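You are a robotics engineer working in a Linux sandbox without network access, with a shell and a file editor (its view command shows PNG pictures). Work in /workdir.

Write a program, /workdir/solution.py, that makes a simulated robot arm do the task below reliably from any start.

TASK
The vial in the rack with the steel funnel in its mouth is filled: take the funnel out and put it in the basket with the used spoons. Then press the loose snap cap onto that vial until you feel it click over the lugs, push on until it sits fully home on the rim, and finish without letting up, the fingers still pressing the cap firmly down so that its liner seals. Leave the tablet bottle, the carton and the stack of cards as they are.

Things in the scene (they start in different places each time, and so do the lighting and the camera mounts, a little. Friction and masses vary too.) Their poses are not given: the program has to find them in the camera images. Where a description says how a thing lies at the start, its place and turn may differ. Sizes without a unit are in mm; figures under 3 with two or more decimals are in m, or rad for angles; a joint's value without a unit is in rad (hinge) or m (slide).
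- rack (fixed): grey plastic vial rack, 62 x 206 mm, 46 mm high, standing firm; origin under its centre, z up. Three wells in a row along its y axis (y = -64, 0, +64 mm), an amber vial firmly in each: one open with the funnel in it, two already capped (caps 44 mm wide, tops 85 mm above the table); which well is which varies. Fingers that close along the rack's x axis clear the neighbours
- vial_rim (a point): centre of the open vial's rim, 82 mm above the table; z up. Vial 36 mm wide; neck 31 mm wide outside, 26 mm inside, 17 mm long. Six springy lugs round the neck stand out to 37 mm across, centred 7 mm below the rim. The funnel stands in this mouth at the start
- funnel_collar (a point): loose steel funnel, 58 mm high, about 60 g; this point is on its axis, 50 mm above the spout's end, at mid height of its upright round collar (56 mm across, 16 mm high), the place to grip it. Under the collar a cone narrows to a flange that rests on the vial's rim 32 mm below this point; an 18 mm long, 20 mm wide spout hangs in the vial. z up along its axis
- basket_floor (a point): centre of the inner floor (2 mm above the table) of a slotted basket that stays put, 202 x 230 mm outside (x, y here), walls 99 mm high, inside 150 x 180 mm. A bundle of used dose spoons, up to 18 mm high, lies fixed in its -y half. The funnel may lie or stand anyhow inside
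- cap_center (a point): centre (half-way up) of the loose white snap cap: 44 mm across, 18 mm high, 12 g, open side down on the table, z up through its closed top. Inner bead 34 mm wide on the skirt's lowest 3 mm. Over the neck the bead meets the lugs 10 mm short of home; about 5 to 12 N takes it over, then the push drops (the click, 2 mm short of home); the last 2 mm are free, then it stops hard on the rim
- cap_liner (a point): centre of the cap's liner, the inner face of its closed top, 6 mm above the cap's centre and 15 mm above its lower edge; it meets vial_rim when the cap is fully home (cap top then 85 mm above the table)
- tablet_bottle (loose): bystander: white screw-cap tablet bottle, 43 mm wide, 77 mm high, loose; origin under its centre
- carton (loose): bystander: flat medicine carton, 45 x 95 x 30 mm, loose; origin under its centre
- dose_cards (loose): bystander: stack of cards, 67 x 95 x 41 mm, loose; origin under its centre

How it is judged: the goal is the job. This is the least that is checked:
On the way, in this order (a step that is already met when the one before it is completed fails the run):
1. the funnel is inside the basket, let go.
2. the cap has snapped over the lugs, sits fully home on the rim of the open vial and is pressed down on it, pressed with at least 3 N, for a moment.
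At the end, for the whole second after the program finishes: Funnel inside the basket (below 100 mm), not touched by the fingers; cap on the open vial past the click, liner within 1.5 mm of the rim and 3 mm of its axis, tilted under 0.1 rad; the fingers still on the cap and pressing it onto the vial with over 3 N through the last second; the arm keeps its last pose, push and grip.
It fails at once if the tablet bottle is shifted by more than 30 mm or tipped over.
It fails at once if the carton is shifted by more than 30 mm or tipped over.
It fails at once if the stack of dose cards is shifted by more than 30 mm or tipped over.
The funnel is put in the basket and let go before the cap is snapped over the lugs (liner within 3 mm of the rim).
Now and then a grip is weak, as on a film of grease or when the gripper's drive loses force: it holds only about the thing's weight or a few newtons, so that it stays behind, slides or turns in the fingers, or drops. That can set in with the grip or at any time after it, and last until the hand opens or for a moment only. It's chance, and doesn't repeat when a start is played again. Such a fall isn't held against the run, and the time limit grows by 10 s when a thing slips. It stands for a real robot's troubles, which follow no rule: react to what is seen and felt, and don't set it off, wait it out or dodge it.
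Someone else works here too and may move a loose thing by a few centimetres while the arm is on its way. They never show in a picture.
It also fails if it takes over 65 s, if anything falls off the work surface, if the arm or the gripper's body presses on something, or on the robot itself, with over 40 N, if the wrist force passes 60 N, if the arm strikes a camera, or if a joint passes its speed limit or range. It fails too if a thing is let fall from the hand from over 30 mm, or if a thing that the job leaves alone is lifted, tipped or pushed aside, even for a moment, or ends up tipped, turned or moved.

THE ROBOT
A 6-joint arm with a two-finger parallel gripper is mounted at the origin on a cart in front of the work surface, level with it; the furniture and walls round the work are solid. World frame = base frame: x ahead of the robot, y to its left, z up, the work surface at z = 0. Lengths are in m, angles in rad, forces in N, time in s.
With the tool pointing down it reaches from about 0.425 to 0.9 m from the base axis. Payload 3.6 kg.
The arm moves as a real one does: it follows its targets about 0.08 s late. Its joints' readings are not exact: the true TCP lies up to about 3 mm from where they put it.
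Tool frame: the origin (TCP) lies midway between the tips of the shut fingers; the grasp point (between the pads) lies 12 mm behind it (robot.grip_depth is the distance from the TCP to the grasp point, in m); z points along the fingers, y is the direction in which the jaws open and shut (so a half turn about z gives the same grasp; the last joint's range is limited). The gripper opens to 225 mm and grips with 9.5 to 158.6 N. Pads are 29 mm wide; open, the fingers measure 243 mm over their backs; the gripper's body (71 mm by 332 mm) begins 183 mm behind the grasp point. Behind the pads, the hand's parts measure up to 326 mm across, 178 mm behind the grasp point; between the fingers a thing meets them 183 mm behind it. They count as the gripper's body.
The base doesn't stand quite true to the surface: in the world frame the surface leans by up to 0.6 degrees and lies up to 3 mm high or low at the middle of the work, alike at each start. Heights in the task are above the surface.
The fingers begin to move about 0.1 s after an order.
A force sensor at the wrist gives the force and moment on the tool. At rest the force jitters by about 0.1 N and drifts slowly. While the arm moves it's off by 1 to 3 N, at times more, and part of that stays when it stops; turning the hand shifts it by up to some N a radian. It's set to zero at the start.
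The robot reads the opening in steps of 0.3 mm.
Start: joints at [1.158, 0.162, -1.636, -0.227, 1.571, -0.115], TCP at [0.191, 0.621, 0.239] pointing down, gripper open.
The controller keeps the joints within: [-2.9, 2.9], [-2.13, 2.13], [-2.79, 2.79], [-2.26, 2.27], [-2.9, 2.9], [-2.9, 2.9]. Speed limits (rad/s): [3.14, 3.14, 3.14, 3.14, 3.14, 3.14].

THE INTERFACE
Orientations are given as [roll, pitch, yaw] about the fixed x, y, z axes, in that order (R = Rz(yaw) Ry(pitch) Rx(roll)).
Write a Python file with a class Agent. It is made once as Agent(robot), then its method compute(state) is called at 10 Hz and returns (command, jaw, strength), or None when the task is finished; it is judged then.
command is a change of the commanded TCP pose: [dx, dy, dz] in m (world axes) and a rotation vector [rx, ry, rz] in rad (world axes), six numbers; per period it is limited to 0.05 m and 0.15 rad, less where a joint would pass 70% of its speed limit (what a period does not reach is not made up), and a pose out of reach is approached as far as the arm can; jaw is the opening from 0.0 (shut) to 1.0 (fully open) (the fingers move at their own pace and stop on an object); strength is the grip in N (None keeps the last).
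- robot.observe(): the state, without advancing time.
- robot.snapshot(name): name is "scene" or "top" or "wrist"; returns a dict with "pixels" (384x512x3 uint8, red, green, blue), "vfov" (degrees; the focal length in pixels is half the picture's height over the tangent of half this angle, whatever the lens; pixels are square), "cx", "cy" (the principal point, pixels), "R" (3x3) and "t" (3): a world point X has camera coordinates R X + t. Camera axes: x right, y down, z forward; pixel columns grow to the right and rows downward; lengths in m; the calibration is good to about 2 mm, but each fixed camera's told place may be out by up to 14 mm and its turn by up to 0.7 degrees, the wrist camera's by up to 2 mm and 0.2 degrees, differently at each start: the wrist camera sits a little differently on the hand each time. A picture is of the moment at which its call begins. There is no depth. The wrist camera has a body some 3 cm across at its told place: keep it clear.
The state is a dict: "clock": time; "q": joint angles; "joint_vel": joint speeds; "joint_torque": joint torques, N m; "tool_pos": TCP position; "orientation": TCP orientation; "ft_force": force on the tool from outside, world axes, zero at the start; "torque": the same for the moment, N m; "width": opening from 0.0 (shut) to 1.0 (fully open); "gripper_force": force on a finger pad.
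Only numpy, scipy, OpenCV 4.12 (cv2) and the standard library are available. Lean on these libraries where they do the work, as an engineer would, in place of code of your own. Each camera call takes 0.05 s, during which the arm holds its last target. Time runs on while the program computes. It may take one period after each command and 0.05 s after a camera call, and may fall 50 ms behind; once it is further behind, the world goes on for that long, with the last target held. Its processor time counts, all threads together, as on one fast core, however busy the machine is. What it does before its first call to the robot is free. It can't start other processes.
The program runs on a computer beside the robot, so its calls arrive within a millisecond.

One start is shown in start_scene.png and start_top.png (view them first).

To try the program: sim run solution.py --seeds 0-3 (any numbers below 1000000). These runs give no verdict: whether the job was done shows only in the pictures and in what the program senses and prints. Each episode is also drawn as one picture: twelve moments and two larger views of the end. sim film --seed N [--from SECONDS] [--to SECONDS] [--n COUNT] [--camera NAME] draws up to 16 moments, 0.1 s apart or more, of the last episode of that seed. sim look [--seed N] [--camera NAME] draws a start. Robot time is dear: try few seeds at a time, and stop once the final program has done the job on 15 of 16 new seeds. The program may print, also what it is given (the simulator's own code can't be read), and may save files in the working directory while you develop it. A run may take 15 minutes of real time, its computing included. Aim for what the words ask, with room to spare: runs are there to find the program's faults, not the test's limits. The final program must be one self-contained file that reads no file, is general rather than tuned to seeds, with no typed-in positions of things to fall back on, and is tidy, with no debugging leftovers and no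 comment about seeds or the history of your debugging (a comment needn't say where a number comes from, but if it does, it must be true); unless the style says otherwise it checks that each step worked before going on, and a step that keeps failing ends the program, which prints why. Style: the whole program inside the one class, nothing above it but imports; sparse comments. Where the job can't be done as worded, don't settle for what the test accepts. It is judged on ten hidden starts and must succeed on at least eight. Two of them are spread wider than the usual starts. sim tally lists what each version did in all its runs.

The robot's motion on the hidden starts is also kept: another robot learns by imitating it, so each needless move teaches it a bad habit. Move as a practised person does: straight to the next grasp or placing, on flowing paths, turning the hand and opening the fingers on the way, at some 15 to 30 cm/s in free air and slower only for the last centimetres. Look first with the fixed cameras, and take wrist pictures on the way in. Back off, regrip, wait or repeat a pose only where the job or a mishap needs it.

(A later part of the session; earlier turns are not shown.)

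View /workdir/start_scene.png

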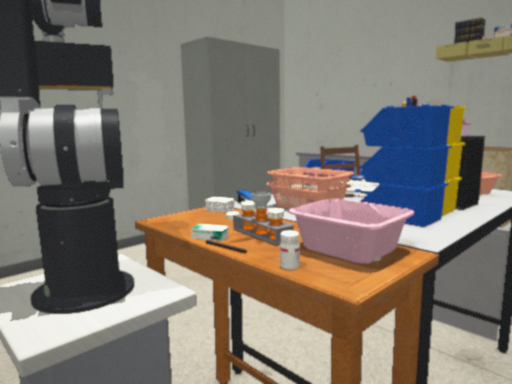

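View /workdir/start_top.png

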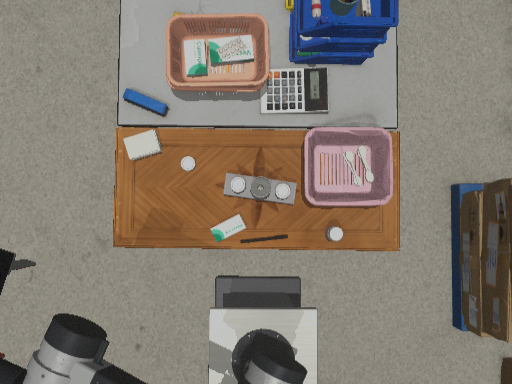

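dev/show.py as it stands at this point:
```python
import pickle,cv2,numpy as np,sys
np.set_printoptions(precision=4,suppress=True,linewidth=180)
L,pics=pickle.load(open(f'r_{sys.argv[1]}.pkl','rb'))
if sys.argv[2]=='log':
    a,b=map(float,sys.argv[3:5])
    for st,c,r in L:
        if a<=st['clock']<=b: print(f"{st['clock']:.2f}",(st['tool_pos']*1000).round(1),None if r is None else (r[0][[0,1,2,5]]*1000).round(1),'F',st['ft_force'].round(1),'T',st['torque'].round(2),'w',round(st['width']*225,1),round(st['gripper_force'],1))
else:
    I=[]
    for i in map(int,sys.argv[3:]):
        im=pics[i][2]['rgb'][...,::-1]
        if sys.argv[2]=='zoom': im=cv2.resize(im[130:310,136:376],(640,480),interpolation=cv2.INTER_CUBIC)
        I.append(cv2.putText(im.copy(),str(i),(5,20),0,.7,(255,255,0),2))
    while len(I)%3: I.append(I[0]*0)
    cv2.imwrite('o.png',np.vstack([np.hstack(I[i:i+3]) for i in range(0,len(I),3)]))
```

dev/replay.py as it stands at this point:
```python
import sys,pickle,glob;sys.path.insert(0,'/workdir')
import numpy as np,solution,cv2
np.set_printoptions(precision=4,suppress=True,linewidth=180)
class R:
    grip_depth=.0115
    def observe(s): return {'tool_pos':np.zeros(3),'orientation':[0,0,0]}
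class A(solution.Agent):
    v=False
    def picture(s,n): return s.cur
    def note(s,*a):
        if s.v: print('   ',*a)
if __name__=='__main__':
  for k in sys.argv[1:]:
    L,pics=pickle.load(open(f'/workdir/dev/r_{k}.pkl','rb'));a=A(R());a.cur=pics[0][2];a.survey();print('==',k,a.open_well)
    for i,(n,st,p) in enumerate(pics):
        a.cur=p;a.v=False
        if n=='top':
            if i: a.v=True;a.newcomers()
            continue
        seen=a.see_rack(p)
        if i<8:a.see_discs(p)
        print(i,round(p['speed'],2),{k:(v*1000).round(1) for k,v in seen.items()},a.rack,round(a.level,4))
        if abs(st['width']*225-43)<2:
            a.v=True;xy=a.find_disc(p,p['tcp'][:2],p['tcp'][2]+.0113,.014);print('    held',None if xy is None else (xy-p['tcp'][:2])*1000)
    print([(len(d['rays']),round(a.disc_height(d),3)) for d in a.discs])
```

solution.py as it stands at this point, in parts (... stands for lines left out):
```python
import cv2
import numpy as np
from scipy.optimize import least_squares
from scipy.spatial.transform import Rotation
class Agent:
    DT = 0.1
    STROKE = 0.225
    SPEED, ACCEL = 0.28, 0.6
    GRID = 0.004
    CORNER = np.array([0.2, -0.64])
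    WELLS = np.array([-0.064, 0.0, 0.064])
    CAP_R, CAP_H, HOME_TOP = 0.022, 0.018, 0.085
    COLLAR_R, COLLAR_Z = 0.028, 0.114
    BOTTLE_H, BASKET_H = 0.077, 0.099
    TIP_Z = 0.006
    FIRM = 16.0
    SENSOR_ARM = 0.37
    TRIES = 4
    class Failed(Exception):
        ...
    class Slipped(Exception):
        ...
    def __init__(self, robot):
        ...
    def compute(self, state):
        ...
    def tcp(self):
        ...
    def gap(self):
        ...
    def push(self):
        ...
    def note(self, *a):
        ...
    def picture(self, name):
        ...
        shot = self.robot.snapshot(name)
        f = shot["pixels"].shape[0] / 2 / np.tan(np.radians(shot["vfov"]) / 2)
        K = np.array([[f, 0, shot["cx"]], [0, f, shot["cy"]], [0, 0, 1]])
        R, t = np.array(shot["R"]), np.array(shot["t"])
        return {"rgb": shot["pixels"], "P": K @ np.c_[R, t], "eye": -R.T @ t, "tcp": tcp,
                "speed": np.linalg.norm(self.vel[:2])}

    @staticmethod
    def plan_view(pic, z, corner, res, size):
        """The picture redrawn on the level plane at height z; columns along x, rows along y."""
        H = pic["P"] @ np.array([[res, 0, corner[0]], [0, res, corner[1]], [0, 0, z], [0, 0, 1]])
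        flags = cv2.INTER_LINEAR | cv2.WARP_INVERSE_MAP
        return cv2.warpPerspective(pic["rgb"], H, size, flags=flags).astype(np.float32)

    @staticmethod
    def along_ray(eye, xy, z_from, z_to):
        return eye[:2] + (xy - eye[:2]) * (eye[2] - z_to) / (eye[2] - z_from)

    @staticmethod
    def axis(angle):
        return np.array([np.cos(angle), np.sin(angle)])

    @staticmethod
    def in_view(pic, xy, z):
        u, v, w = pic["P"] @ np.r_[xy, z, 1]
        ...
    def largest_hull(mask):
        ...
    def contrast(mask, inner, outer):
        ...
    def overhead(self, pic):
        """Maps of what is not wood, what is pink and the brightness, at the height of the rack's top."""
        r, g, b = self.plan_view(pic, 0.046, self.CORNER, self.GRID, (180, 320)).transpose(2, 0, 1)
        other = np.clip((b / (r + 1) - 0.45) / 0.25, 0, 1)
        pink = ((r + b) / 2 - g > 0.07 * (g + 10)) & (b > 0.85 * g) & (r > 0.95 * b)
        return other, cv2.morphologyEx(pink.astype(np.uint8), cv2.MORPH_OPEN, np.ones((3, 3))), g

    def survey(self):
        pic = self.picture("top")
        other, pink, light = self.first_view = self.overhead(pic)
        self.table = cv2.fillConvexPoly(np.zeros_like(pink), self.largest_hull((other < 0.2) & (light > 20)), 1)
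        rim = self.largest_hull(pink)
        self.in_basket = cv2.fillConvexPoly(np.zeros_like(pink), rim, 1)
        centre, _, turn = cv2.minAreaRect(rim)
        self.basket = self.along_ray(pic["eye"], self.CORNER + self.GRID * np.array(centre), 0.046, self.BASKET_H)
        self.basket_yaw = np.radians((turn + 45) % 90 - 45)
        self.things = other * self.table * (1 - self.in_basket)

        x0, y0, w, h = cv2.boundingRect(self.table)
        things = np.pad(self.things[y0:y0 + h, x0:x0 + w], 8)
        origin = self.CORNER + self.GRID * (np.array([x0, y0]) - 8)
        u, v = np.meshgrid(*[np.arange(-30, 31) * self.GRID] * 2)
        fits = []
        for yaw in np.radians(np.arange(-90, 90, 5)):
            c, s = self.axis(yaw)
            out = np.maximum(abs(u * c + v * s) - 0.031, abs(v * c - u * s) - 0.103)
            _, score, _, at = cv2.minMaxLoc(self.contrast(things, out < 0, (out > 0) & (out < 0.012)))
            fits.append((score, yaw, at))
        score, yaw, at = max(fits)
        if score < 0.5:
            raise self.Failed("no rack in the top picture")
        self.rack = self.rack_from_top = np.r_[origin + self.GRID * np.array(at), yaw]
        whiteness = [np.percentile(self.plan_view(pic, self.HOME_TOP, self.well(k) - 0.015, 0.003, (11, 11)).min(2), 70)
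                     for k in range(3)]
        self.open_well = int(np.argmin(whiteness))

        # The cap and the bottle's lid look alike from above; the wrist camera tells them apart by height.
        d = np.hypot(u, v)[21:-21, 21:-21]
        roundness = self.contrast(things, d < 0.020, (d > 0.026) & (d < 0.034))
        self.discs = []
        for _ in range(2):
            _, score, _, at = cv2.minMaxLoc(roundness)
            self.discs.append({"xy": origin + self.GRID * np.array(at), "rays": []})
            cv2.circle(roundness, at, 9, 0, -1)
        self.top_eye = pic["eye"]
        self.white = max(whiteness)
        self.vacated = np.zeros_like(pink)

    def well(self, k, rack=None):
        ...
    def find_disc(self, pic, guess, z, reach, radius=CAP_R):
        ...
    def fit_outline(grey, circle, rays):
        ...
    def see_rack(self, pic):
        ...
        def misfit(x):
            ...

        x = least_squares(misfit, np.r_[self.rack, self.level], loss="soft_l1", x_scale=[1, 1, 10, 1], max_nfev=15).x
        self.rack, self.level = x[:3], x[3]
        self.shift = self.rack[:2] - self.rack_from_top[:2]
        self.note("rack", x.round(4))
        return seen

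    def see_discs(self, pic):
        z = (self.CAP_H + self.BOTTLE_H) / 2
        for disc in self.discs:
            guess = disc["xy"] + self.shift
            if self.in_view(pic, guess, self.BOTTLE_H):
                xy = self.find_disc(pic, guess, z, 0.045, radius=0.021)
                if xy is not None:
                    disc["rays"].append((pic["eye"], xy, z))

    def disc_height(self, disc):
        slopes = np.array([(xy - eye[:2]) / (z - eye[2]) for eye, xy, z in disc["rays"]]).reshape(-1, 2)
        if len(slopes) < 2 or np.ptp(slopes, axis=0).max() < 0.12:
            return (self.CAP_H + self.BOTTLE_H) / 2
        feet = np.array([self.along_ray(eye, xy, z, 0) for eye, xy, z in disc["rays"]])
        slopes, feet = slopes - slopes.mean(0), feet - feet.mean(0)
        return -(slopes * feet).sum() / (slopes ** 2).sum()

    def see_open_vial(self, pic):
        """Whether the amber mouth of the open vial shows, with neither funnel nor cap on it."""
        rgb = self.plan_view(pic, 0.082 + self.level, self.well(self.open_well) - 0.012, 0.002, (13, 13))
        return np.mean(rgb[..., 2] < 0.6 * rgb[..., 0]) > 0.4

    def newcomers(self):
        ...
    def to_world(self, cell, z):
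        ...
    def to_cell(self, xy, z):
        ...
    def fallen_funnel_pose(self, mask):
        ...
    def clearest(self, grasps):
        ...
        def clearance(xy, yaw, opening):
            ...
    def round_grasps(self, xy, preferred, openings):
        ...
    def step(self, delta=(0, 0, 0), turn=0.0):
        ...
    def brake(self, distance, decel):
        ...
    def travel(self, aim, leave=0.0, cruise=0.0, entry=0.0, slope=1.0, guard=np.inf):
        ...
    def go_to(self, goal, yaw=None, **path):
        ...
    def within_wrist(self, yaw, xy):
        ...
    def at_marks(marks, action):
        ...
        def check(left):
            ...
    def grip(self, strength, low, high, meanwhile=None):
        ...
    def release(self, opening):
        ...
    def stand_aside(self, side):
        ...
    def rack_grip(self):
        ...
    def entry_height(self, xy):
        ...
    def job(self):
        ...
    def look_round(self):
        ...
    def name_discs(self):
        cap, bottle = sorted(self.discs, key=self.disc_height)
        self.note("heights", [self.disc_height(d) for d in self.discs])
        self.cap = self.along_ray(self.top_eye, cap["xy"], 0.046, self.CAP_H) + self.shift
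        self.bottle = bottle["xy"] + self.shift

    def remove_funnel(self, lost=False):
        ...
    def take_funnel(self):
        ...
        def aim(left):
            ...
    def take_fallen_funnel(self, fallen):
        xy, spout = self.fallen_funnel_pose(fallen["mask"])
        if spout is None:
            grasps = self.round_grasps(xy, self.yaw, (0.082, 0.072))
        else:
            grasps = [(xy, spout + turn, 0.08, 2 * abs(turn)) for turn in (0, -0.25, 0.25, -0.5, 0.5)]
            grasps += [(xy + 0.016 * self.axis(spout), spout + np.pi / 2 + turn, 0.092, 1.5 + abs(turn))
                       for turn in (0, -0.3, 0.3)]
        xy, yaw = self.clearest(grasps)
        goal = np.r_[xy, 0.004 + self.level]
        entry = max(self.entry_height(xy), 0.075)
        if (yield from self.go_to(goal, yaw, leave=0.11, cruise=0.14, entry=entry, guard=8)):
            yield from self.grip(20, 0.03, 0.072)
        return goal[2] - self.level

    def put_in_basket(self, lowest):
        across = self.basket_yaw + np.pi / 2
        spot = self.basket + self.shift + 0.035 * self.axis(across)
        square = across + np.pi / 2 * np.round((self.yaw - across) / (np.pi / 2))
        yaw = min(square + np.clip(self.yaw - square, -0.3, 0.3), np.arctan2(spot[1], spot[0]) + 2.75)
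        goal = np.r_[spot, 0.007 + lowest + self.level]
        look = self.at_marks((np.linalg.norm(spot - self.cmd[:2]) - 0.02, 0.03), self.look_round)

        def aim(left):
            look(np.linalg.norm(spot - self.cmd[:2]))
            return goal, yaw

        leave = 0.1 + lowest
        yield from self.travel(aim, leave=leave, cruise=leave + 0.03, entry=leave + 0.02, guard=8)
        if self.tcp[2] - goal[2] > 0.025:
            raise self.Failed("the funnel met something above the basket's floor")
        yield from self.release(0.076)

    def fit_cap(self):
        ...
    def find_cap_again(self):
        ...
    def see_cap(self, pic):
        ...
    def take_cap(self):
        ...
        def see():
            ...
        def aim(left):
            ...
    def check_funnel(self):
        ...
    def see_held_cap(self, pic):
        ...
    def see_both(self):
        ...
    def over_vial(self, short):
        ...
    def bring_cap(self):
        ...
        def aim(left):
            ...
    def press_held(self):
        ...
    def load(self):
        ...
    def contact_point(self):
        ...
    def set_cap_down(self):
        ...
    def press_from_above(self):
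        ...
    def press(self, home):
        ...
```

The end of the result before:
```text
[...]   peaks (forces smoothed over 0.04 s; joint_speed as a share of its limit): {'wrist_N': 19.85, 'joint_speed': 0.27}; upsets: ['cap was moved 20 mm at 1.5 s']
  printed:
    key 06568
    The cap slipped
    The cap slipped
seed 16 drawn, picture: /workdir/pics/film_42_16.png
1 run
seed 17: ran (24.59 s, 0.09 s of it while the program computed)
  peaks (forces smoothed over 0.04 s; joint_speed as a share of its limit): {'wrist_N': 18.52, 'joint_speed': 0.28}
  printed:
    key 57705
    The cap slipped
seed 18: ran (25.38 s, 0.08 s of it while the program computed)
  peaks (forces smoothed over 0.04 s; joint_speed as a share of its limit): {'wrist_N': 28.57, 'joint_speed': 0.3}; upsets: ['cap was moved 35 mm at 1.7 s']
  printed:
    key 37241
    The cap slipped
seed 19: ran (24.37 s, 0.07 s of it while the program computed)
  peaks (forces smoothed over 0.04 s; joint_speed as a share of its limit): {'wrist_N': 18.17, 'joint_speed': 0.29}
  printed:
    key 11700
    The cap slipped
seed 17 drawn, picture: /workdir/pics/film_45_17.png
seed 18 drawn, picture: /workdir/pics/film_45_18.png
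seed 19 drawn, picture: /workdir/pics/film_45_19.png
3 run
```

```bash
cd /workdir/dev; for k in 47102 56858 06568 37241; do echo == $k; grep -E " new|funnel|grip|top" live_$k.txt; grep press live_$k.txt | tail -1; done; grep ST live_56858.txt | awk '$1>4&&$1<13' | cut -c1-120; echo;  grep ST live_06568.txt | awk '$1>11&&$1<17'| cut -c1-120; python3 show.py 47102 full 0 6 7 8
```

View /workdir/pics/film_41_14.png

```text
== 47102
0.00 PIC 0 top [0.1906 0.6211 0.238 ] 0.0
4.42 grip [-0.00044833 -0.00020435 -0.00072949] 0.054970203682291205 17.98979582312313
8.17 PIC 7 top [0.4792 0.2561 0.1587] 0.035
8.17 new 138 [ 0.528 -0.111] 106.0 202.0 False
8.52 PIC 8 top [0.48   0.26   0.1603] 0.0
8.52 new 136 [ 0.528 -0.112] 107.0 202.0 False
8.52 funnel fit 0.7732558139534884 0.7732558139534884 None
== 56858
0.00 PIC 0 top [0.1906 0.6211 0.238 ] 0.0
4.38 grip [-4.21244893e-04  8.01376884e-05 -7.62700874e-04] 0.05627901805567908 15.049895553638635
8.12 PIC 7 top [0.4791 0.2568 0.1604] 0.03
8.12 new 154 [ 0.485 -0.099] 123.5 183.0 False
8.47 PIC 8 top [0.48   0.2601 0.1604] 0.0
8.47 new 155 [ 0.485 -0.099] 124.0 183.0 False
8.47 funnel fit 0.8514285714285714 0.8514285714285714 None
11.76 grip [-0.00052253 -0.00019695 -0.00080197] 0.05595181446233211 20.001014711651806
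15.16 PIC 9 top [0.4797 0.2594 0.1612] 0.005
15.16 new 72 [ 0.525 -0.223] 123.0 183.0 True
15.51 PIC 10 top [0.48   0.2603 0.1605] 0.0
15.51 new 72 [ 0.525 -0.223] 123.5 183.0 True
17.76 grip [-0.00032219 -0.0004678  -0.00064559] 0.042863670728453256 60.69629469922236
23.51 press -0.82 18.0 [-8.5  1.8 18.3] [-1.14  0.25] True 60
== 06568
0.00 PIC 0 top [0.1906 0.6211 0.238 ] 0.0
4.25 grip [-0.00045436  0.00044401 -0.00068219] 0.054970203682291205 17.01348077505827
10.85 PIC 12 top [0.3974 0.2176 0.0083] 0.0
10.85 new 173 [ 0.487 -0.2  ] 127.0 187.0 True
10.85 funnel seen True
11.10 grip [-0.00023476 -0.00047457 -0.00069601] 0.04253646713510629 60.00383720045647
14.00 grip [-0.00048721 -0.00035498 -0.00088374] 0.042863670728453256 60.889343658275266
16.70 grip [-0.00059621 -0.00031242 -0.00096733] 0.042863670728453256 60.90981008295785
21.85 press 0.36 17.8 [-8.8  0.7 18. ] [-1.23 -0.19] True 60
== 37241
0.00 PIC 0 top [0.1906 0.6211 0.238 ] 0.0
3.68 grip [-8.87780256e-05 -2.60175098e-04 -4.46355247e-04] 0.05660622164902605 14.9962991176875
11.28 PIC 12 top [0.4763 0.2922 0.0077] 0.0
11.28 new 166 [ 0.568 -0.217] 121.0 188.0 True
11.28 funnel seen True
11.53 grip [-0.0001086  -0.00088805 -0.00070095] 0.042863670728453256 60.00350570186767
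15.43 PIC 15 top [ 0.4784 -0.176   0.1592] 0.04
15.43 new 98 [0.461 0.311] 201.0 188.0 False
15.78 PIC 16 top [ 0.4798 -0.1796  0.1603] 0.0
15.78 new 98 [0.461 0.311] 202.0 188.0 False
19.43 grip [-0.00055876 -0.00013393 -0.00074145] 0.042863670728453256 60.67007860154263
24.08 press -0.75 24.2 [-14.8  -3.9  24.2] [-0.85 -0.64] True 60
4.03 ST [558.8 -46.9 108.6] [-1.   1.9 -3.2] F [-0.3  0.4 -0.4] T [0.01 0.06 0.  ] w 82.1 0
4.12 ST [558.4 -46.2 106.5] [-0.6  1.2 -1.1] F [-0.4 -0.1 -0.1] T [ 0.01  0.03 -0.01] w 82.1 0
4.22 ST [558.4 -45.6 106.4] [-0.6  0.6 -0.9] F [ 0.1  0.3 -0.3] T [ 0.01 -0.04  0.  ] w 73.6 0
4.38 ST [558.2 -45.1 106.2] [-0.4  0.1  0.7] F [-0.3 -0.2  1.5] T [-0.1   0.04 -0.  ] w 56.3 15
4.47 ST [558.2 -44.9 106.2] [-0.4 -0.1  5.2] F [-0.1 -0.4  1.5] T [-0.14  0.01  0.02] w 56.3 15
4.58 ST [557.6 -44.7 106.1] [ 0.2 -0.3 15.8] F [ 2.4 -0.9  8.3] T [-0.24 -0.98  0.01] w 56.3 15
4.67 ST [554.9 -44.1 109.3] [ 2.9 -0.9 29.1] F [ 9.  -2.2 -4.7] T [-0.77 -3.6  -0.  ] w 56.3 15
4.78 ST [555.  -44.2 121.5] [ 0.1 -6.2 31. ] F [ 4.3 -0.4 -3.4] T [-0.36 -1.6  -0.01] w 56.3 15
4.88 ST [554.1 -44.4 136.7] [ -4.6 -16.6  26.1] F [2.5 1.2 1.1] T [ 0.23 -0.1  -0.04] w 56.3 15
4.97 ST [551.1 -50.  149.9] [ -7.  -21.6  23.3] F [1.3 0.4 0.3] T [ 0.17 -0.13  0.01] w 56.3 15
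5.08 ST [545.8 -60.1 160.4] [ -7.3 -22.3  23.2] F [ 0.3 -0.3  1.7] T [ 0.02 -0.03  0.  ] w 62.5 0
5.17 ST [540.4 -70.7 170.7] [-10.1 -27.7  17.3] F [1.4 0.7 0.1] T [ 0.02 -0.02 -0.  ] w 64.1 0
5.33 ST [534.3 -84.3 180.7] [-15.1 -35.4   5.7] F [0.9 1.8 0.6] T [ 0.27 -0.11  0.01] w 64.1 0
5.42 ST [ 528.8 -102.7  186.8] [-21.3 -39.8  -8. ] F [ 2.4 -0.1  5.4] T [ 0.04 -0.33  0.01] w 56.0 0
5.53 ST [ 517.5 -124.5  184.5] [-17.9 -33.2 -10.8] F [-0.4  0.4  0.6] T [ 0.04  0.01 -0.  ] w 43.2 0
5.62 ST [ 506.1 -144.4  177.2] [-10.4 -20.8  -6. ] F [-1.2 -0.9 -3.4] T [-0.18  0.09 -0.  ] w 29.8 0
5.72 ST [ 499.3 -157.5  172.8] [-3.5 -7.7 -1.5] F [-0.6 -1.4 -0.8] T [-0.14  0.1   0.02] w 38.0 0
5.83 ST [ 496.4 -163.3  171.2] [-0.7 -1.8  0. ] F [-1.1 -1.8 -0.1] T [-0.14  0.1   0.02] w 50.7 0
5.92 ST [ 496.2 -164.1  171.5] [-0.4 -1.  -0.2] F [-0.  -0.3  0.4] T [0.02 0.01 0.01] w 64.1 0
6.03 ST [ 496.2 -164.4  171.7] [-0.5  0.7 -2. ] F [-0.2  0.4  0.6] T [ 0.02 -0.01 -0.  ] w 77.5 0
6.12 ST [ 496.  -164.4  171.4] [-0.5  5.8 -6.7] F [-0.2  0.4  0.8] T [ 0.04 -0.01 -0.01] w 81.5 0
6.22 ST [ 495.5 -163.4  169.1] [-0.4 15.9 -9.1] F [ 0.3 -1.2  1.9] T [-0.13  0.01 -0.  ] w 81.8 0
6.33 ST [ 495.1 -157.1  164.4] [-0.6 26.8 -4.4] F [ 0.4 -0.6  1.2] T [-0.18 -0.11 -0.01] w 82.1 0
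6.42 ST [ 494.1 -144.2  160.5] [-0.5 37.  -0.5] F [ 0.5 -3.1  0.4] T [-0.17  0.03  0.01] w 82.1 0
6.53 ST [ 494.1 -125.   160.6] [-1.5 45.8 -0.6] F [ 1.2 -0.1 -0.3] T [-0.1  -0.03  0.01] w 82.1 0
6.62 ST [ 494.3 -100.6  161.3] [-2.8 49.4 -1.3] F [ 0.2 -1.1  0.4] T [-0.08 -0.03 -0.01] w 82.1 0
6.72 ST [494.4 -73.  162. ] [-3.9 49.8 -2. ] F [-0.6 -0.4  0.9] T [ 0.01 -0.01  0.01] w 82.1 0
6.83 ST [494.2 -45.  162.5] [-4.8 49.8 -2.5] F [-0.   1.6  0.2] T [ 0.    0.01 -0.01] w 82.1 0
6.92 ST [493.8 -17.  162.8] [-5.4 49.7 -2.8] F [-0.   0.4 -0.7] T [ 0.02  0.02 -0.  ] w 82.1 0
7.03 ST [492.8  11.2 162.7] [-5.4 49.5 -2.7] F [-2.   0.5  0.9] T [0.02 0.02 0.  ] w 82.1 0
7.12 ST [491.3  39.4 162.7] [-4.9 49.3 -2.7] F [1.4 1.  0.3] T [ 0.01 -0.05  0.  ] w 82.1 0
7.22 ST [488.1  67.6 162.3] [-2.8 49.1 -2.3] F [ 1.2 -0.1  1.1] T [ 0.    0.06 -0.01] w 82.1 0
7.33 ST [484.4  95.5 160.4] [-0.1 49.2 -0.4] F [ 0.1 -1.1 -0.5] T [ 0.02  0.04 -0.01] w 82.1 0
7.42 ST [482.4 123.2 159.9] [ 0.8 49.4  0.1] F [ 1.4 -0.3 -0.2] T [-0.01 -0.02  0.  ] w 82.1 0
7.53 ST [480.5 150.8 159.4] [ 1.8 47.7  0.6] F [0.5 0.5 0.7] T [-0.01 -0.02  0.  ] w 82.1 0
7.62 ST [479.4 177.8 159.4] [ 2.1 42.1  0.6] F [-0.8 -1.7  0.4] T [ 0.04 -0.02 -0.01] w 82.1 0
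7.72 ST [478.6 202.1 159.5] [ 2.2 34.7  0.5] F [ 0.2 -0.5 -0.2] T [ 0.1 -0.  -0. ] w 82.1 0
7.83 ST [477.9 222.  159.5] [ 2.5 27.1  0.5] F [-0.2  0.1  0.2] T [ 0.11 -0.01  0.  ] w 82.1 0
7.92 ST [477.7 237.7 159.7] [ 2.4 19.3  0.3] F [ 0.3 -0.4  0.8] T [0.09 0.03 0.01] w 82.1 0
8.03 ST [478.5 249.6 160.2] [ 1.5 10.4 -0.2] F [-0.2  2.1  0.9] T [ 0.11 -0.02  0.01] w 82.1 0
8.12 ST [479.1 256.8 160.4] [ 0.9  3.2 -0.4] F [-1.   1.8  0.3] T [ 0.13  0.   -0.  ] w 82.1 0
8.28 ST [479.6 259.8 160.4] [ 0.4  0.2 -0.4] F [-0.2  0.1  0.6] T [0.03 0.   0.01] w 82.1 0
8.38 ST [479.8 259.9 160.4] [ 0.2  0.1 -0.4] F [-0.2 -0.   0.5] T [-0.    0.    0.01] w 82.1 0
8.47 ST [480.  260.1 160.4] [ 0.1 -1.6 -1.9] F [0.1 0.  0.6] T [ 0.01 -0.    0.01] w 82.1 0
8.76 ST [480.6 260.4 160.8] [-0.5 -7.  -7.4] F [-0.4 -0.1  0.1] T [0.   0.04 0.01] w 82.1 0
8.86 ST [483.3 260.3 161.5] [ -2.9 -18.  -17.6] F [0.4 1.1 3.7] T [ 0.21 -0.11  0.01] w 82.1 0
8.96 ST [483.3 253.3 154.9] [ -2.6 -28.2 -14.8] F [-0.4  2.1  2.1] T [ 0.17 -0.01  0.02] w 82.1 0
9.06 ST [481.7 239.  143.9] [ -0.5 -37.   -3.9] F [ 1.7  0.9 -1. ] T [ 0.25 -0.15  0.02] w 82.1 0
9.16 ST [480.5 218.8 137.6] [  1.3 -44.8   2.4] F [ 0.7  1.7 -1.9] T [0.12 0.02 0.  ] w 82.1 0
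9.26 ST [481.6 194.2 137.5] [  0.8 -48.2   2.5] F [ 0.7  1.6 -0.4] T [ 0.14 -0.04  0.01] w 82.1 0
9.36 ST [483.  166.6 138.1] [ -0.1 -48.5   1.9] F [1.4 1.  0.3] T [ 0.01 -0.04  0.  ] w 82.1 0
9.46 ST [484.5 138.6 138.8] [ -1.  -48.5   1.2] F [-1.1  0.7 -1.4] T [-0.   -0.03 -0.  ] w 82.1 0
9.56 ST [486.  110.5 139.4] [ -1.9 -48.4   0.6] F [-1.  -1.1  0.5] T [ 0.01 -0.01  0.  ] w 82.1 0
9.66 ST [487.4  82.4 139.9] [ -2.7 -48.3   0.1] F [-1.1  0.5 -0.2] T [ 0.02 -0.09 -0.01] w 82.1 0
9.76 ST [487.9  54.2 139.8] [ -2.6 -48.1   0.2] F [ 0.1 -1.9 -0.2] T [0.03 0.   0.01] w 82.1 0
9.86 ST [488.4  26.1 139.8] [ -2.5 -48.    0.2] F [1.6 1.9 1. ] T [ 0.03  0.01 -0.01] w 82.1 0
9.96 ST [488.8  -2.1 139.8] [ -2.4 -44.3   0.2] F [1.8 1.2 0.8] T [ 0.03 -0.07  0.01] w 82.1 0
10.06 ST [487.9 -28.7 139.8] [ -1.2 -37.6   0.2] F [ 3.3 -0.1  0.1] T [-0.06 -0.02 -0.  ] w 82.1 0
10.16 ST [485.8 -51.3 138.5] [  1.3 -30.6   1.5] F [-1.9 -3.1 -0.9] T [-0.05  0.11  0.01] w 82.1 0
10.26 ST [484.8 -69.5 137.7] [  2.5 -23.3  -3.7] F [-0.7 -1.3  1.3] T [-0.09  0.01 -0.  ] w 82.1 0
10.36 ST [484.2 -83.4 135.4] [  3.3 -16.  -12.6] F [-2.5 -0.1 -0.6] T [0.   0.17 0.  ] w 82.1 0
10.46 ST [489.1 -94.7 132.5] [ -1.6  -6.  -26.9] F [ 1.  -1.7  4.8] T [-0.15 -0.2  -0.  ] w 82.1 0
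10.56 ST [ 490.8 -100.4  120.9] [ -3.3  -0.4 -37.3] F [ 0.1 -0.2  3.2] T [-0.13 -0.03 -0.01] w 82.1 0
10.66 ST [ 490.9 -101.6  102.1] [ -3.4   0.8 -38.7] F [-0.3  1.   0.9] T [-0.03 -0.01  0.01] w 82.1 0
10.76 ST [ 490.6 -101.5   80.5] [ -3.1   0.7 -34.2] F [ 0.9 -0.4  0.4] T [0.01 0.04 0.  ] w 82.1 0
10.86 ST [ 490.3 -101.4   60.9] [ -2.8   0.7 -28.8] F [ 0.3  0.1 -0.9] T [0.01 0.04 0.01] w 82.1 0
10.96 ST [ 490.3 -101.4   44.4] [ -2.7   0.6 -23.5] F [-0.7  0.3 -1. ] T [0.03 0.02 0.  ] w 82.1 0
11.06 ST [ 490.2 -101.4   31.1] [ -2.7   0.6 -18.3] F [-0.6  1.3 -0.9] T [ 0.04  0.01 -0.  ] w 82.1 0
11.16 ST [ 490.2 -101.4   20.7] [ -2.7   0.6 -13.2] F [-0.5  1.2  0.7] T [0.02 0.03 0.01] w 82.1 0
11.26 ST [ 490.2 -101.4   13.4] [-2.6  0.6 -7.7] F [0.6 0.6 0.7] T [ 0.03  0.   -0.  ] w 82.1 0
11.36 ST [ 489.4 -101.1    8.8] [-1.9  0.3 -3. ] F [ 0.  -0.2 -0.5] T [0.04 0.03 0.  ] w 82.1 0
11.46 ST [ 488.7 -100.8    7. ] [-1.2  0.1 -1.3] F [-0.2 -0.3  0. ] T [0.03 0.03 0.01] w 82.1 0
11.56 ST [ 488.4 -100.7    6.8] [-0.9 -0.1 -1. ] F [ 0.1 -0.2  0.3] T [-0.02 -0.03  0.  ] w 73.6 0
11.66 ST [ 488.1 -100.6    6.6] [-0.6 -0.2 -0.9] F [-0.1 -0.6  0.2] T [-0.02 -0.03 -0.  ] w 60.9 0
11.76 ST [ 488.  -100.6    6.5] [-0.5 -0.2  0.7] F [ 0.3 -0.2  1.7] T [-0.03 -0.14 -0.01] w 56.0 20
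11.86 ST [ 488.  -100.6    6.5] [-0.5 -0.2  5.2] F [ 0.4 -0.1  1.8] T [-0.01 -0.12  0.  ] w 56.0 20
11.96 ST [ 486.5 -100.     6.8] [ 1.  -0.7 15.4] F [-0.3 -0.1  0.5] T [-0.03 -0.05 -0.05] w 54.6 13
12.06 ST [482.7 -98.6  10.6] [ 4.8 -2.2 28.1] F [-1.2  0.7 -1.8] T [0.06 0.08 0.  ] w 54.6 0
12.16 ST [482.6 -98.6  22.5] [ 4.9 -2.2 38.2] F [ 0.  -0.7 -2.2] T [-0.01 -0.04  0.  ] w 53.3 19
12.26 ST [483.  -98.7  40.4] [ 4.6 -2.1 42.3] F [ 0.6  0.2 -1.9] T [-0.   -0.06  0.01] w 53.3 19
12.36 ST [483.6 -98.9  62.3] [ 3.2 -7.8 37.7] F [ 0.1 -0.2 -0. ] T [-0.02 -0.08 -0.01] w 53.3 19
12.46 ST [ 483.9 -101.1   83. ] [  1.4 -17.5  31.8] F [-0.7  3.4  0.1] T [ 1.67 -0.06 -0.01] w 53.3 18
12.56 ST [ 483.1 -106.8   99.1] [ -0.2 -29.6  27.7] F [ 1.1 11.8  3. ] T [ 3.95  0.01 -0.03] w 50.4 18
12.66 ST [ 482.6 -116.9  112.8] [ -1. -30.  21.] F [ 0.5 27.7  8.7] T [ 9.23 -0.16 -0.04] w 46.8 23
12.76 ST [ 481.7 -134.8  124.8] [ -0.5 -15.1  11.1] F [ 0.6 -0.8  2.4] T [-0.24 -0.04 -0.01] w 44.2 16
12.86 ST [ 479.5 -144.8  130.1] [ 1.7 -5.1  5.8] F [ 0.2 -0.8  0.5] T [-0.2   0.03  0.  ] w 52.4 0
12.96 ST [ 479.7 -147.9  132.9] [ 1.5 -2.   3. ] F [ 0.4 -0.7  0.6] T [-0.06  0.01  0.01] w 65.4 0

11.10 ST [397.  217.9   8.1] [-0.2 -0.5  0.8] F [-0.1 -0.5  1.5] T [-0.11  0.05  0.  ] w 42.5 60
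11.25 ST [397.  218.    8.1] [-0.3 -0.5  5.3] F [ 0.1 -0.3  2. ] T [-0.15 -0.03 -0.01] w 42.5 60
11.35 ST [395.  217.3   8.2] [1.8 0.2 9.7] F [ 0.7  1.3 -1.9] T [ 0.02 -0.09  0.01] w 42.5 60
11.45 ST [392.1 216.3  10.9] [ 4.7  1.2 11.5] F [-0.4  0.2 -1.9] T [-0.02  0.07  0.01] w 48.8 0
11.55 ST [393.8 216.8  16.9] [ 3.   0.6 16. ] F [0.6 0.4 0.3] T [ 0.01 -0.04 -0.  ] w 50.4 0
11.65 ST [394.8 217.2  24.3] [ 2.   0.3 25. ] F [-0.4 -0.3 -2.1] T [ 0.01 -0.02  0.  ] w 50.4 0
11.75 ST [394.9 217.2  36.6] [ 6.3 -3.8 30.1] F [ 0.4 -0.3 -1.3] T [ 0.04 -0.05  0.  ] w 42.2 0
11.85 ST [396.2 217.1  53.1] [ 7.4 -5.7 22.4] F [ 0.1  1.7 -0.2] T [0.2  0.07 0.  ] w 29.4 0
11.95 ST [399.9 215.2  68.2] [ 3.7 -3.8  7.6] F [0.5 1.7 1.8] T [ 0.05 -0.1  -0.  ] w 16.0 0
12.05 ST [401.7 213.9  74.9] [ 1.9 -2.6  0.9] F [0.1 0.1 2.7] T [-0.04 -0.03 -0.  ] w 24.2 0
12.15 ST [401.8 213.2  75.3] [ 1.8 -1.8  0.5] F [-0.4 -0.3  0.1] T [-0.04  0.04  0.  ] w 37.0 0
12.25 ST [402.3 212.6  75.4] [ 1.4 -1.3  0.4] F [-0.2  0.1  0.9] T [-0.04  0.04  0.01] w 50.4 0
12.35 ST [402.8 212.3  75.6] [ 0.8 -0.9  0.1] F [-0.3 -0.1  0.8] T [-0.03  0.02  0.  ] w 64.1 0
12.45 ST [403.1 212.   75.8] [ 0.5 -0.6 -0. ] F [-0.3  0.   0.4] T [-0.01  0.01  0.01] w 74.3 0
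12.55 ST [403.3 211.8  75.9] [-1.1  0.2 -1.6] F [ 0.  -0.   0.3] T [0.   0.   0.01] w 75.9 0
12.70 ST [403.4 211.8  75.9] [-5.8  2.5 -6.7] F [-0.1 -0.1  0. ] T [-0.01  0.02 -0.01] w 75.9 0
12.85 ST [404.1 212.5  76.2] [-10.2   3.5 -18.2] F [ 1.7 -0.6  1.7] T [-0.07 -0.23 -0.01] w 75.9 0
12.95 ST [401.6 214.9  71.2] [ -7.6   1.1 -29.2] F [ 0. -0.  1.] T [-0.    0.01 -0.  ] w 75.9 0
13.05 ST [399.1 216.2  58.6] [ -5.1  -0.1 -29.6] F [-1.1 -0.1  0.7] T [0.04 0.11 0.  ] w 75.9 0
13.15 ST [398.7 216.2  43.6] [ -4.9  -0.1 -24.5] F [ 0.  -1.1 -1.4] T [-0.03  0.06  0.  ] w 75.9 0
13.30 ST [398.4 216.1  30.4] [ -4.6  -0.  -18.4] F [-0.2 -0.2 -0. ] T [-0.01 -0.01  0.01] w 75.9 0
13.40 ST [398.4 216.1  21.9] [ -4.7  -0.  -13.8] F [-1.2  0.1 -0.4] T [-0.03  0.03 -0.  ] w 75.9 0
13.50 ST [398.2 216.1  15.5] [-4.4  0.  -8.1] F [ 0.5 -0.3 -0.5] T [-0.04 -0.01  0.02] w 75.9 0
13.60 ST [397.  216.2  11.4] [-3.2 -0.1 -4. ] F [ 0.6 -0.1 -0.3] T [-0.02  0.02 -0.  ] w 75.9 0
13.70 ST [395.8 216.3   9.7] [-2.  -0.2 -2.3] F [-0.1 -0.   0.2] T [ 0.01  0.02 -0.01] w 75.9 0
13.80 ST [395.1 216.4   9. ] [-1.3 -0.3 -1.6] F [0.3 0.3 0. ] T [ 0.03 -0.02  0.  ] w 67.7 0
13.90 ST [394.5 216.4   8.5] [-0.8 -0.3 -1.2] F [0.2 0.1 0.1] T [ 0.04 -0.03 -0.01] w 54.6 0
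14.00 ST [394.3 216.4   8.3] [-0.5 -0.4  0.6] F [-1.  -0.6  2.7] T [-0.17  0.3   0.  ] w 42.9 61
14.15 ST [394.3 216.5   8.2] [-0.5 -0.4  5.1] F [-0.4 -1.2  3.8] T [-0.4   0.25  0.01] w 42.5 60
14.25 ST [392.1 215.7   8.3] [ 1.6  0.3 15.6] F [1.  0.4 0. ] T [ 0.02 -0.1   0.01] w 43.8 6
14.35 ST [388.7 214.5  12.4] [ 5.1  1.6 28. ] F [-1.1  0.3 -1.4] T [-0.01  0.06  0.  ] w 43.8 1
14.45 ST [388.9 214.6  24.4] [ 9.4 -2.5 33.2] F [ 0.4  0.3 -1.3] T [ 0.02 -0.04  0.01] w 36.0 0
14.55 ST [390.3 214.5  40.9] [10.3 -4.4 25.6] F [ 0.   2.1 -1.7] T [0.19 0.07 0.  ] w 9.5 0
14.65 ST [394.2 212.7  55.8] [ 6.5 -2.6 11. ] F [ 1.2 -0.2  2.8] T [ 0.02 -0.1   0.  ] w 1.3 0
14.75 ST [396.2 211.6  62.6] [ 4.5 -1.5  4.2] F [ 0.8 -0.1  2. ] T [-0.04 -0.05  0.02] w 9.5 0
14.85 ST [397.1 211.1  64. ] [ 3.6 -1.   2.8] F [ 0.  -0.3  0.7] T [-0.04  0.01  0.  ] w 22.2 0
14.95 ST [398.3 210.8  65. ] [ 2.4 -0.7  1.8] F [ 0.1 -0.3  0.8] T [-0.03  0.02 -0.  ] w 35.7 0
15.05 ST [399.4 210.6  65.9] [ 1.3 -0.5  0.9] F [-0.  -0.4  0.6] T [-0.03  0.02 -0.01] w 49.4 0
15.15 ST [400.  210.4  66.5] [ 0.7 -0.4  0.3] F [-0.2 -0.4  0.8] T [-0.04  0.02 -0.01] w 62.8 0
15.25 ST [400.4 210.4  66.9] [ 0.3 -0.3 -0.1] F [-0.2 -0.1  0.6] T [-0.01 -0.01 -0.  ] w 73.6 0
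15.35 ST [400.6 210.3  67.1] [-1.4  0.2 -1.8] F [-0.1  0.1  0.3] T [-0.   -0.01 -0.01] w 75.6 0
15.50 ST [400.7 210.3  67.1] [-6.3  1.9 -7. ] F [-0.2 -0.1  0. ] T [-0.    0.03  0.  ] w 75.9 0
15.65 ST [401.3 211.   67.4] [-11.7   2.9 -18.4] F [ 2.1 -0.1  2.7] T [-0.05 -0.24  0.  ] w 75.9 0
15.75 ST [398.  212.8  61.9] [ -8.6   1.1 -27.2] F [0.5 0.4 2.4] T [0.   0.01 0.01] w 75.9 0
15.85 ST [394.5 213.8  49.6] [ -5.1   0.1 -26.4] F [-1.3  1.   0.4] T [0.02 0.14 0.  ] w 75.9 0
15.95 ST [393.8 213.9  36.1] [ -4.6   0.1 -21.2] F [ 1.  -0.7 -0.7] T [-0.03  0.07 -0.01] w 75.9 0
16.10 ST [393.4 213.9  24.5] [ -4.2   0.1 -15. ] F [1.  0.3 1.5] T [ 0.    0.02 -0.01] w 75.9 0
16.20 ST [393.1 214.   17.4] [ -3.9  -0.  -10. ] F [-0.5  0.4  0.2] T [-0.    0.03  0.02] w 75.9 0
16.30 ST [392.7 214.1  12.5] [-3.5 -0.  -5.1] F [-0.   0.1 -0.6] T [0.01 0.01 0.01] w 75.9 0
16.40 ST [391.5 214.1   9.9] [-2.3 -0.1 -2.6] F [0.2 0.6 0.1] T [0.   0.03 0.01] w 75.9 0
16.50 ST [390.7 214.2   9.1] [-1.5 -0.2 -1.7] F [ 0.3  0.7 -0.1] T [ 0.03 -0.03 -0.  ] w 67.7 0
16.60 ST [390.1 214.3   8.7] [-1.  -0.3 -1.3] F [0.1 0.4 0.1] T [ 0.05 -0.03 -0.  ] w 54.6 0
16.70 ST [389.8 214.3   8.3] [-0.6 -0.3  0.5] F [-1.1 -0.6  3.4] T [-0.23  0.33 -0.  ] w 42.9 61
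16.85 ST [389.8 214.4   8.4] [-0.6 -0.4  5. ] F [ 0.2 -1.2  3.6] T [-0.35 -0.02  0.  ] w 42.5 60
16.95 ST [387.6 213.7   8.4] [ 1.5  0.3 15.5] F [ 0.6 -0.4 -0.1] T [ 0.04 -0.18  0.  ] w 42.5 60
```

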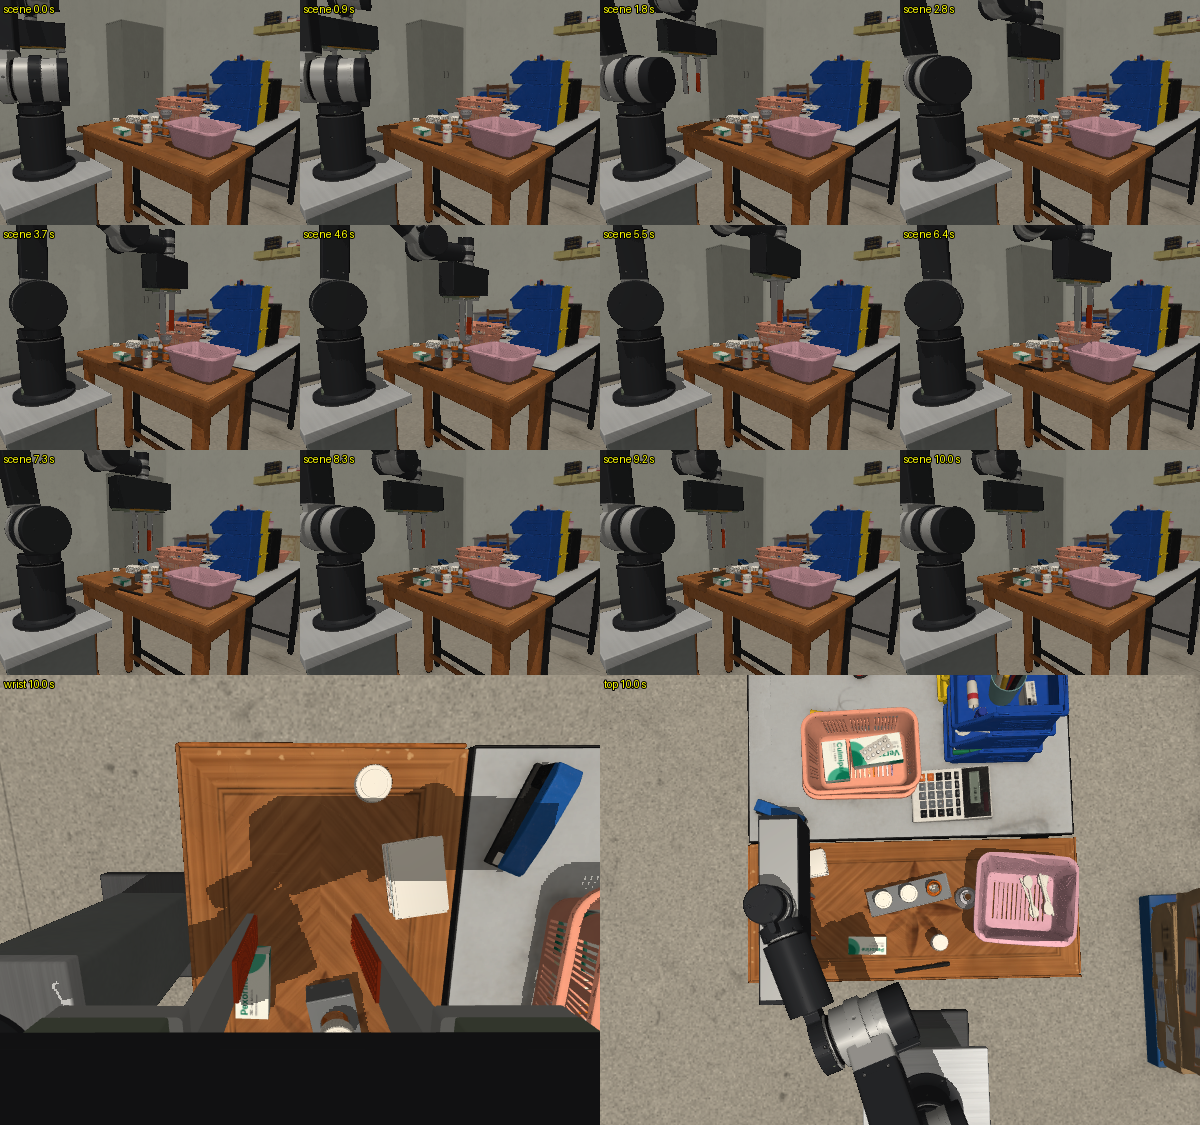

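```bash
cd /workdir; python3 - <<'E'
s=open('/workdir/solution.py').read()
a=s.index("    def see_discs"); b=s.index("    def see_open_vial")
s=s[:a]+'''    def see_discs(self, pic):
        """Seen at a slant the bottle's body shows beside its lid; beside the cap there is bare wood."""
        z = (self.CAP_H + self.BOTTLE_H) / 2
        for disc in self.discs:
            guess = disc["xy"] + self.shift
            if not self.in_view(pic, guess, self.BOTTLE_H):
                continue
            xy = self.find_disc(pic, guess, z, 0.045 if self.sightings else 0.06, radius=0.021)
            if xy is None:
                continue
            lean = (pic["eye"][:2] - xy) / (pic["eye"][2] - z)
            if np.linalg.norm(lean) > 0.15:
                beside = xy + lean * (0.045 + self.CAP_R / np.linalg.norm(lean))
                rgb = self.plan_view(pic, z, beside - 0.002, 0.001, (5, 5))
                disc["bare"].append(np.mean(self.not_wood(rgb) < 0.5))

'''+s[b:]
s=s.replace('"rays": []','"bare": []').replace("the wrist camera tells them apart by height.","the wrist camera tells them apart.")
s=s.replace('''        cap, bottle = sorted(self.discs, key=self.disc_height)
        self.note("heights", [self.disc_height(d) for d in self.discs])
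''','''        bottle, cap = sorted(self.discs, key=lambda disc: max(disc["bare"], default=0.5))
        if not cap["bare"] and not bottle["bare"]:
            raise self.Failed("the cap cannot be told from the bottle")
        self.note("heights", [d["bare"] for d in (cap, bottle)])
''')
s=s.replace('''        r, g, b = self.plan_view(pic, 0.046, self.CORNER, self.GRID, (180, 320)).transpose(2, 0, 1)
        other = np.clip((b / (r + 1) - 0.45) / 0.25, 0, 1)
''','''        rgb = self.plan_view(pic, 0.046, self.CORNER, self.GRID, (180, 320))
        r, g, b = rgb.transpose(2, 0, 1)
''').replace("return other, cv2.morph","return self.not_wood(rgb), cv2.morph")
s=s.replace('''    @staticmethod
    def largest_hull''','''    @staticmethod
    def not_wood(rgb):
        return np.clip((rgb[..., 2] / (rgb[..., 0] + 1) - 0.45) / 0.25, 0, 1)

    @staticmethod
    def largest_hull''')
s=s.replace('''        xy, yaw = self.clearest(grasps)
        goal''','''        xy, yaw = self.clearest([(at + aside * self.axis(yaw), yaw, opening, cost + 100 * abs(aside))
                                 for at, yaw, opening, cost in grasps for aside in (0, -0.009, 0.009)])
        goal''')
s=s.replace('''            yield from self.grip(20, 0.03, 0.072)
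        return goal[2] - self.level
''','''            yield from self.grip(20, 0.03, 0.072)
        c, s = self.axis(self.basket_yaw)
        local = np.array([[c, s], [-s, c]]) @ (xy - self.basket - self.shift)
        beyond = abs(local) - (0.101, 0.115)
        if self.held and beyond.max() < 0.036:
            # It lies under the basket's overhanging rim.
            out = np.sign(local) * (beyond == beyond.max()) * (0.038 - beyond.max())
            yield from self.go_to(goal + np.r_[out @ [[c, s], [-s, c]], 0.02])
        return 0.01
''')
s=s.replace("        leave = 0.1 + lowest\n        yield from self.travel(aim, leave=leave, cruise=leave + 0.03, entry=leave + 0.02, guard=8)","        yield from self.travel(aim, leave=0.138, cruise=0.168, entry=0.155, guard=8)")
open('/workdir/solution.py','w').write(s)
E
cat > dev/r2.py <<'E'
from replay import *
for f in sorted(glob.glob('/workdir/dev/r_*.pkl')):
    L,pics=pickle.load(open(f,'rb'));a=A(R());a.cur=pics[0][2];a.survey()
    for i,(n,st,p) in enumerate(pics[1:8]):
        if n=='wrist': a.see_rack(p);a.see_discs(p)
    print(f[-9:-4],[(d['xy'].round(2),np.round(d['bare'],1)) for d in sorted(a.discs,key=lambda d:-d['xy'][1])],a.shift,a.rack[2].round(2))
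E
cd dev; python3 r2.py
```

```text
03729 [(array([0.37, 0.33]), array([1., 1.])), (array([ 0.42, -0.07]), array([0.]))] [0.0032 0.0071] -0.07
06568 [(array([0.37, 0.2 ]), array([1., 1., 1., 1., 1.])), (array([ 0.42, -0.08]), array([0., 0.]))] [0.0092 0.0132] -0.09
10279 [(array([0.58, 0.26]), array([1., 1., 1., 1., 1., 1.])), (array([ 0.42, -0.07]), array([0.]))] [-0.0157 -0.0065] 0.17
11700 [(array([0.44, 0.24]), array([1., 1., 1., 1., 1., 1.])), (array([ 0.42, -0.05]), array([0.]))] [-0.0115 -0.018 ] -0.27
18281 [(array([0.44, 0.35]), array([1.])), (array([ 0.44, -0.07]), array([0.]))] [0.0008 0.0147] 0.06
37241 [(array([0.45, 0.28]), array([1.])), (array([ 0.43, -0.04]), array([0.]))] [-0.004  -0.0147] -0.26
40113 [(array([0.54, 0.3 ]), array([1., 1.])), (array([ 0.42, -0.05]), array([0.]))] [-0.0116 -0.0082] -0.24
46500 [(array([0.5 , 0.37]), array([1., 1.])), (array([0.5 , 0.04]), array([], dtype=float64))] [-0.0023 -0.0113] -0.19
47102 [(array([0.56, 0.4 ]), array([1., 1.])), (array([ 0.42, -0.03]), array([0., 0., 0., 0.]))] [ 0.0012 -0.0139] 0.22
48429 [(array([0.45, 0.29]), array([1., 1., 1., 1., 1., 1.])), (array([ 0.4 , -0.06]), array([], dtype=float64))] [ 0.0082 -0.0178] 0.27
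56858 [(array([0.43, 0.38]), array([], dtype=float64)), (array([ 0.43, -0.04]), array([0., 0., 0.]))] [-0.0015 -0.007 ] -0.27
57705 [(array([0.39, 0.18]), array([1., 1., 1., 1.])), (array([ 0.38, -0.05]), array([0.]))] [ 0.0175 -0.0103] -0.08
63608 [(array([0.36, 0.28]), array([1.])), (array([ 0.4 , -0.08]), array([0., 0., 0., 0.]))] [0.0044 0.0019] -0.13
67484 [(array([0.57, 0.22]), array([1., 1.])), (array([ 0.42, -0.02]), array([0., 0., 0., 0.]))] [-0.0147 -0.009 ] -0.14
72897 [(array([0.35, 0.22]), array([1., 1., 1., 1., 1., 1.])), (array([ 0.42, -0.09]), array([0.]))] [ 0.0197 -0.0003] -0.28
74063 [(array([0.47, 0.28]), array([1.])), (array([ 0.45, -0.04]), array([0., 0., 0.]))] [-0.002  0.007] 0.17
76037 [(array([0.45, 0.29]), array([1., 1.])), (array([ 0.4 , -0.09]), array([0.]))] [-0.0006 -0.0066] -0.21
76726 [(array([0.46, 0.2 ]), array([1., 1., 1., 1., 1.])), (array([ 0.42, -0.09]), array([0.]))] [-0.0052  0.0006] -0.17
89223 [(array([0.44, 0.2 ]), array([1., 1., 1., 1., 1.])), (array([ 0.39, -0.1 ]), array([], dtype=float64))] [ 0.0125 -0.0039] -0.25
```

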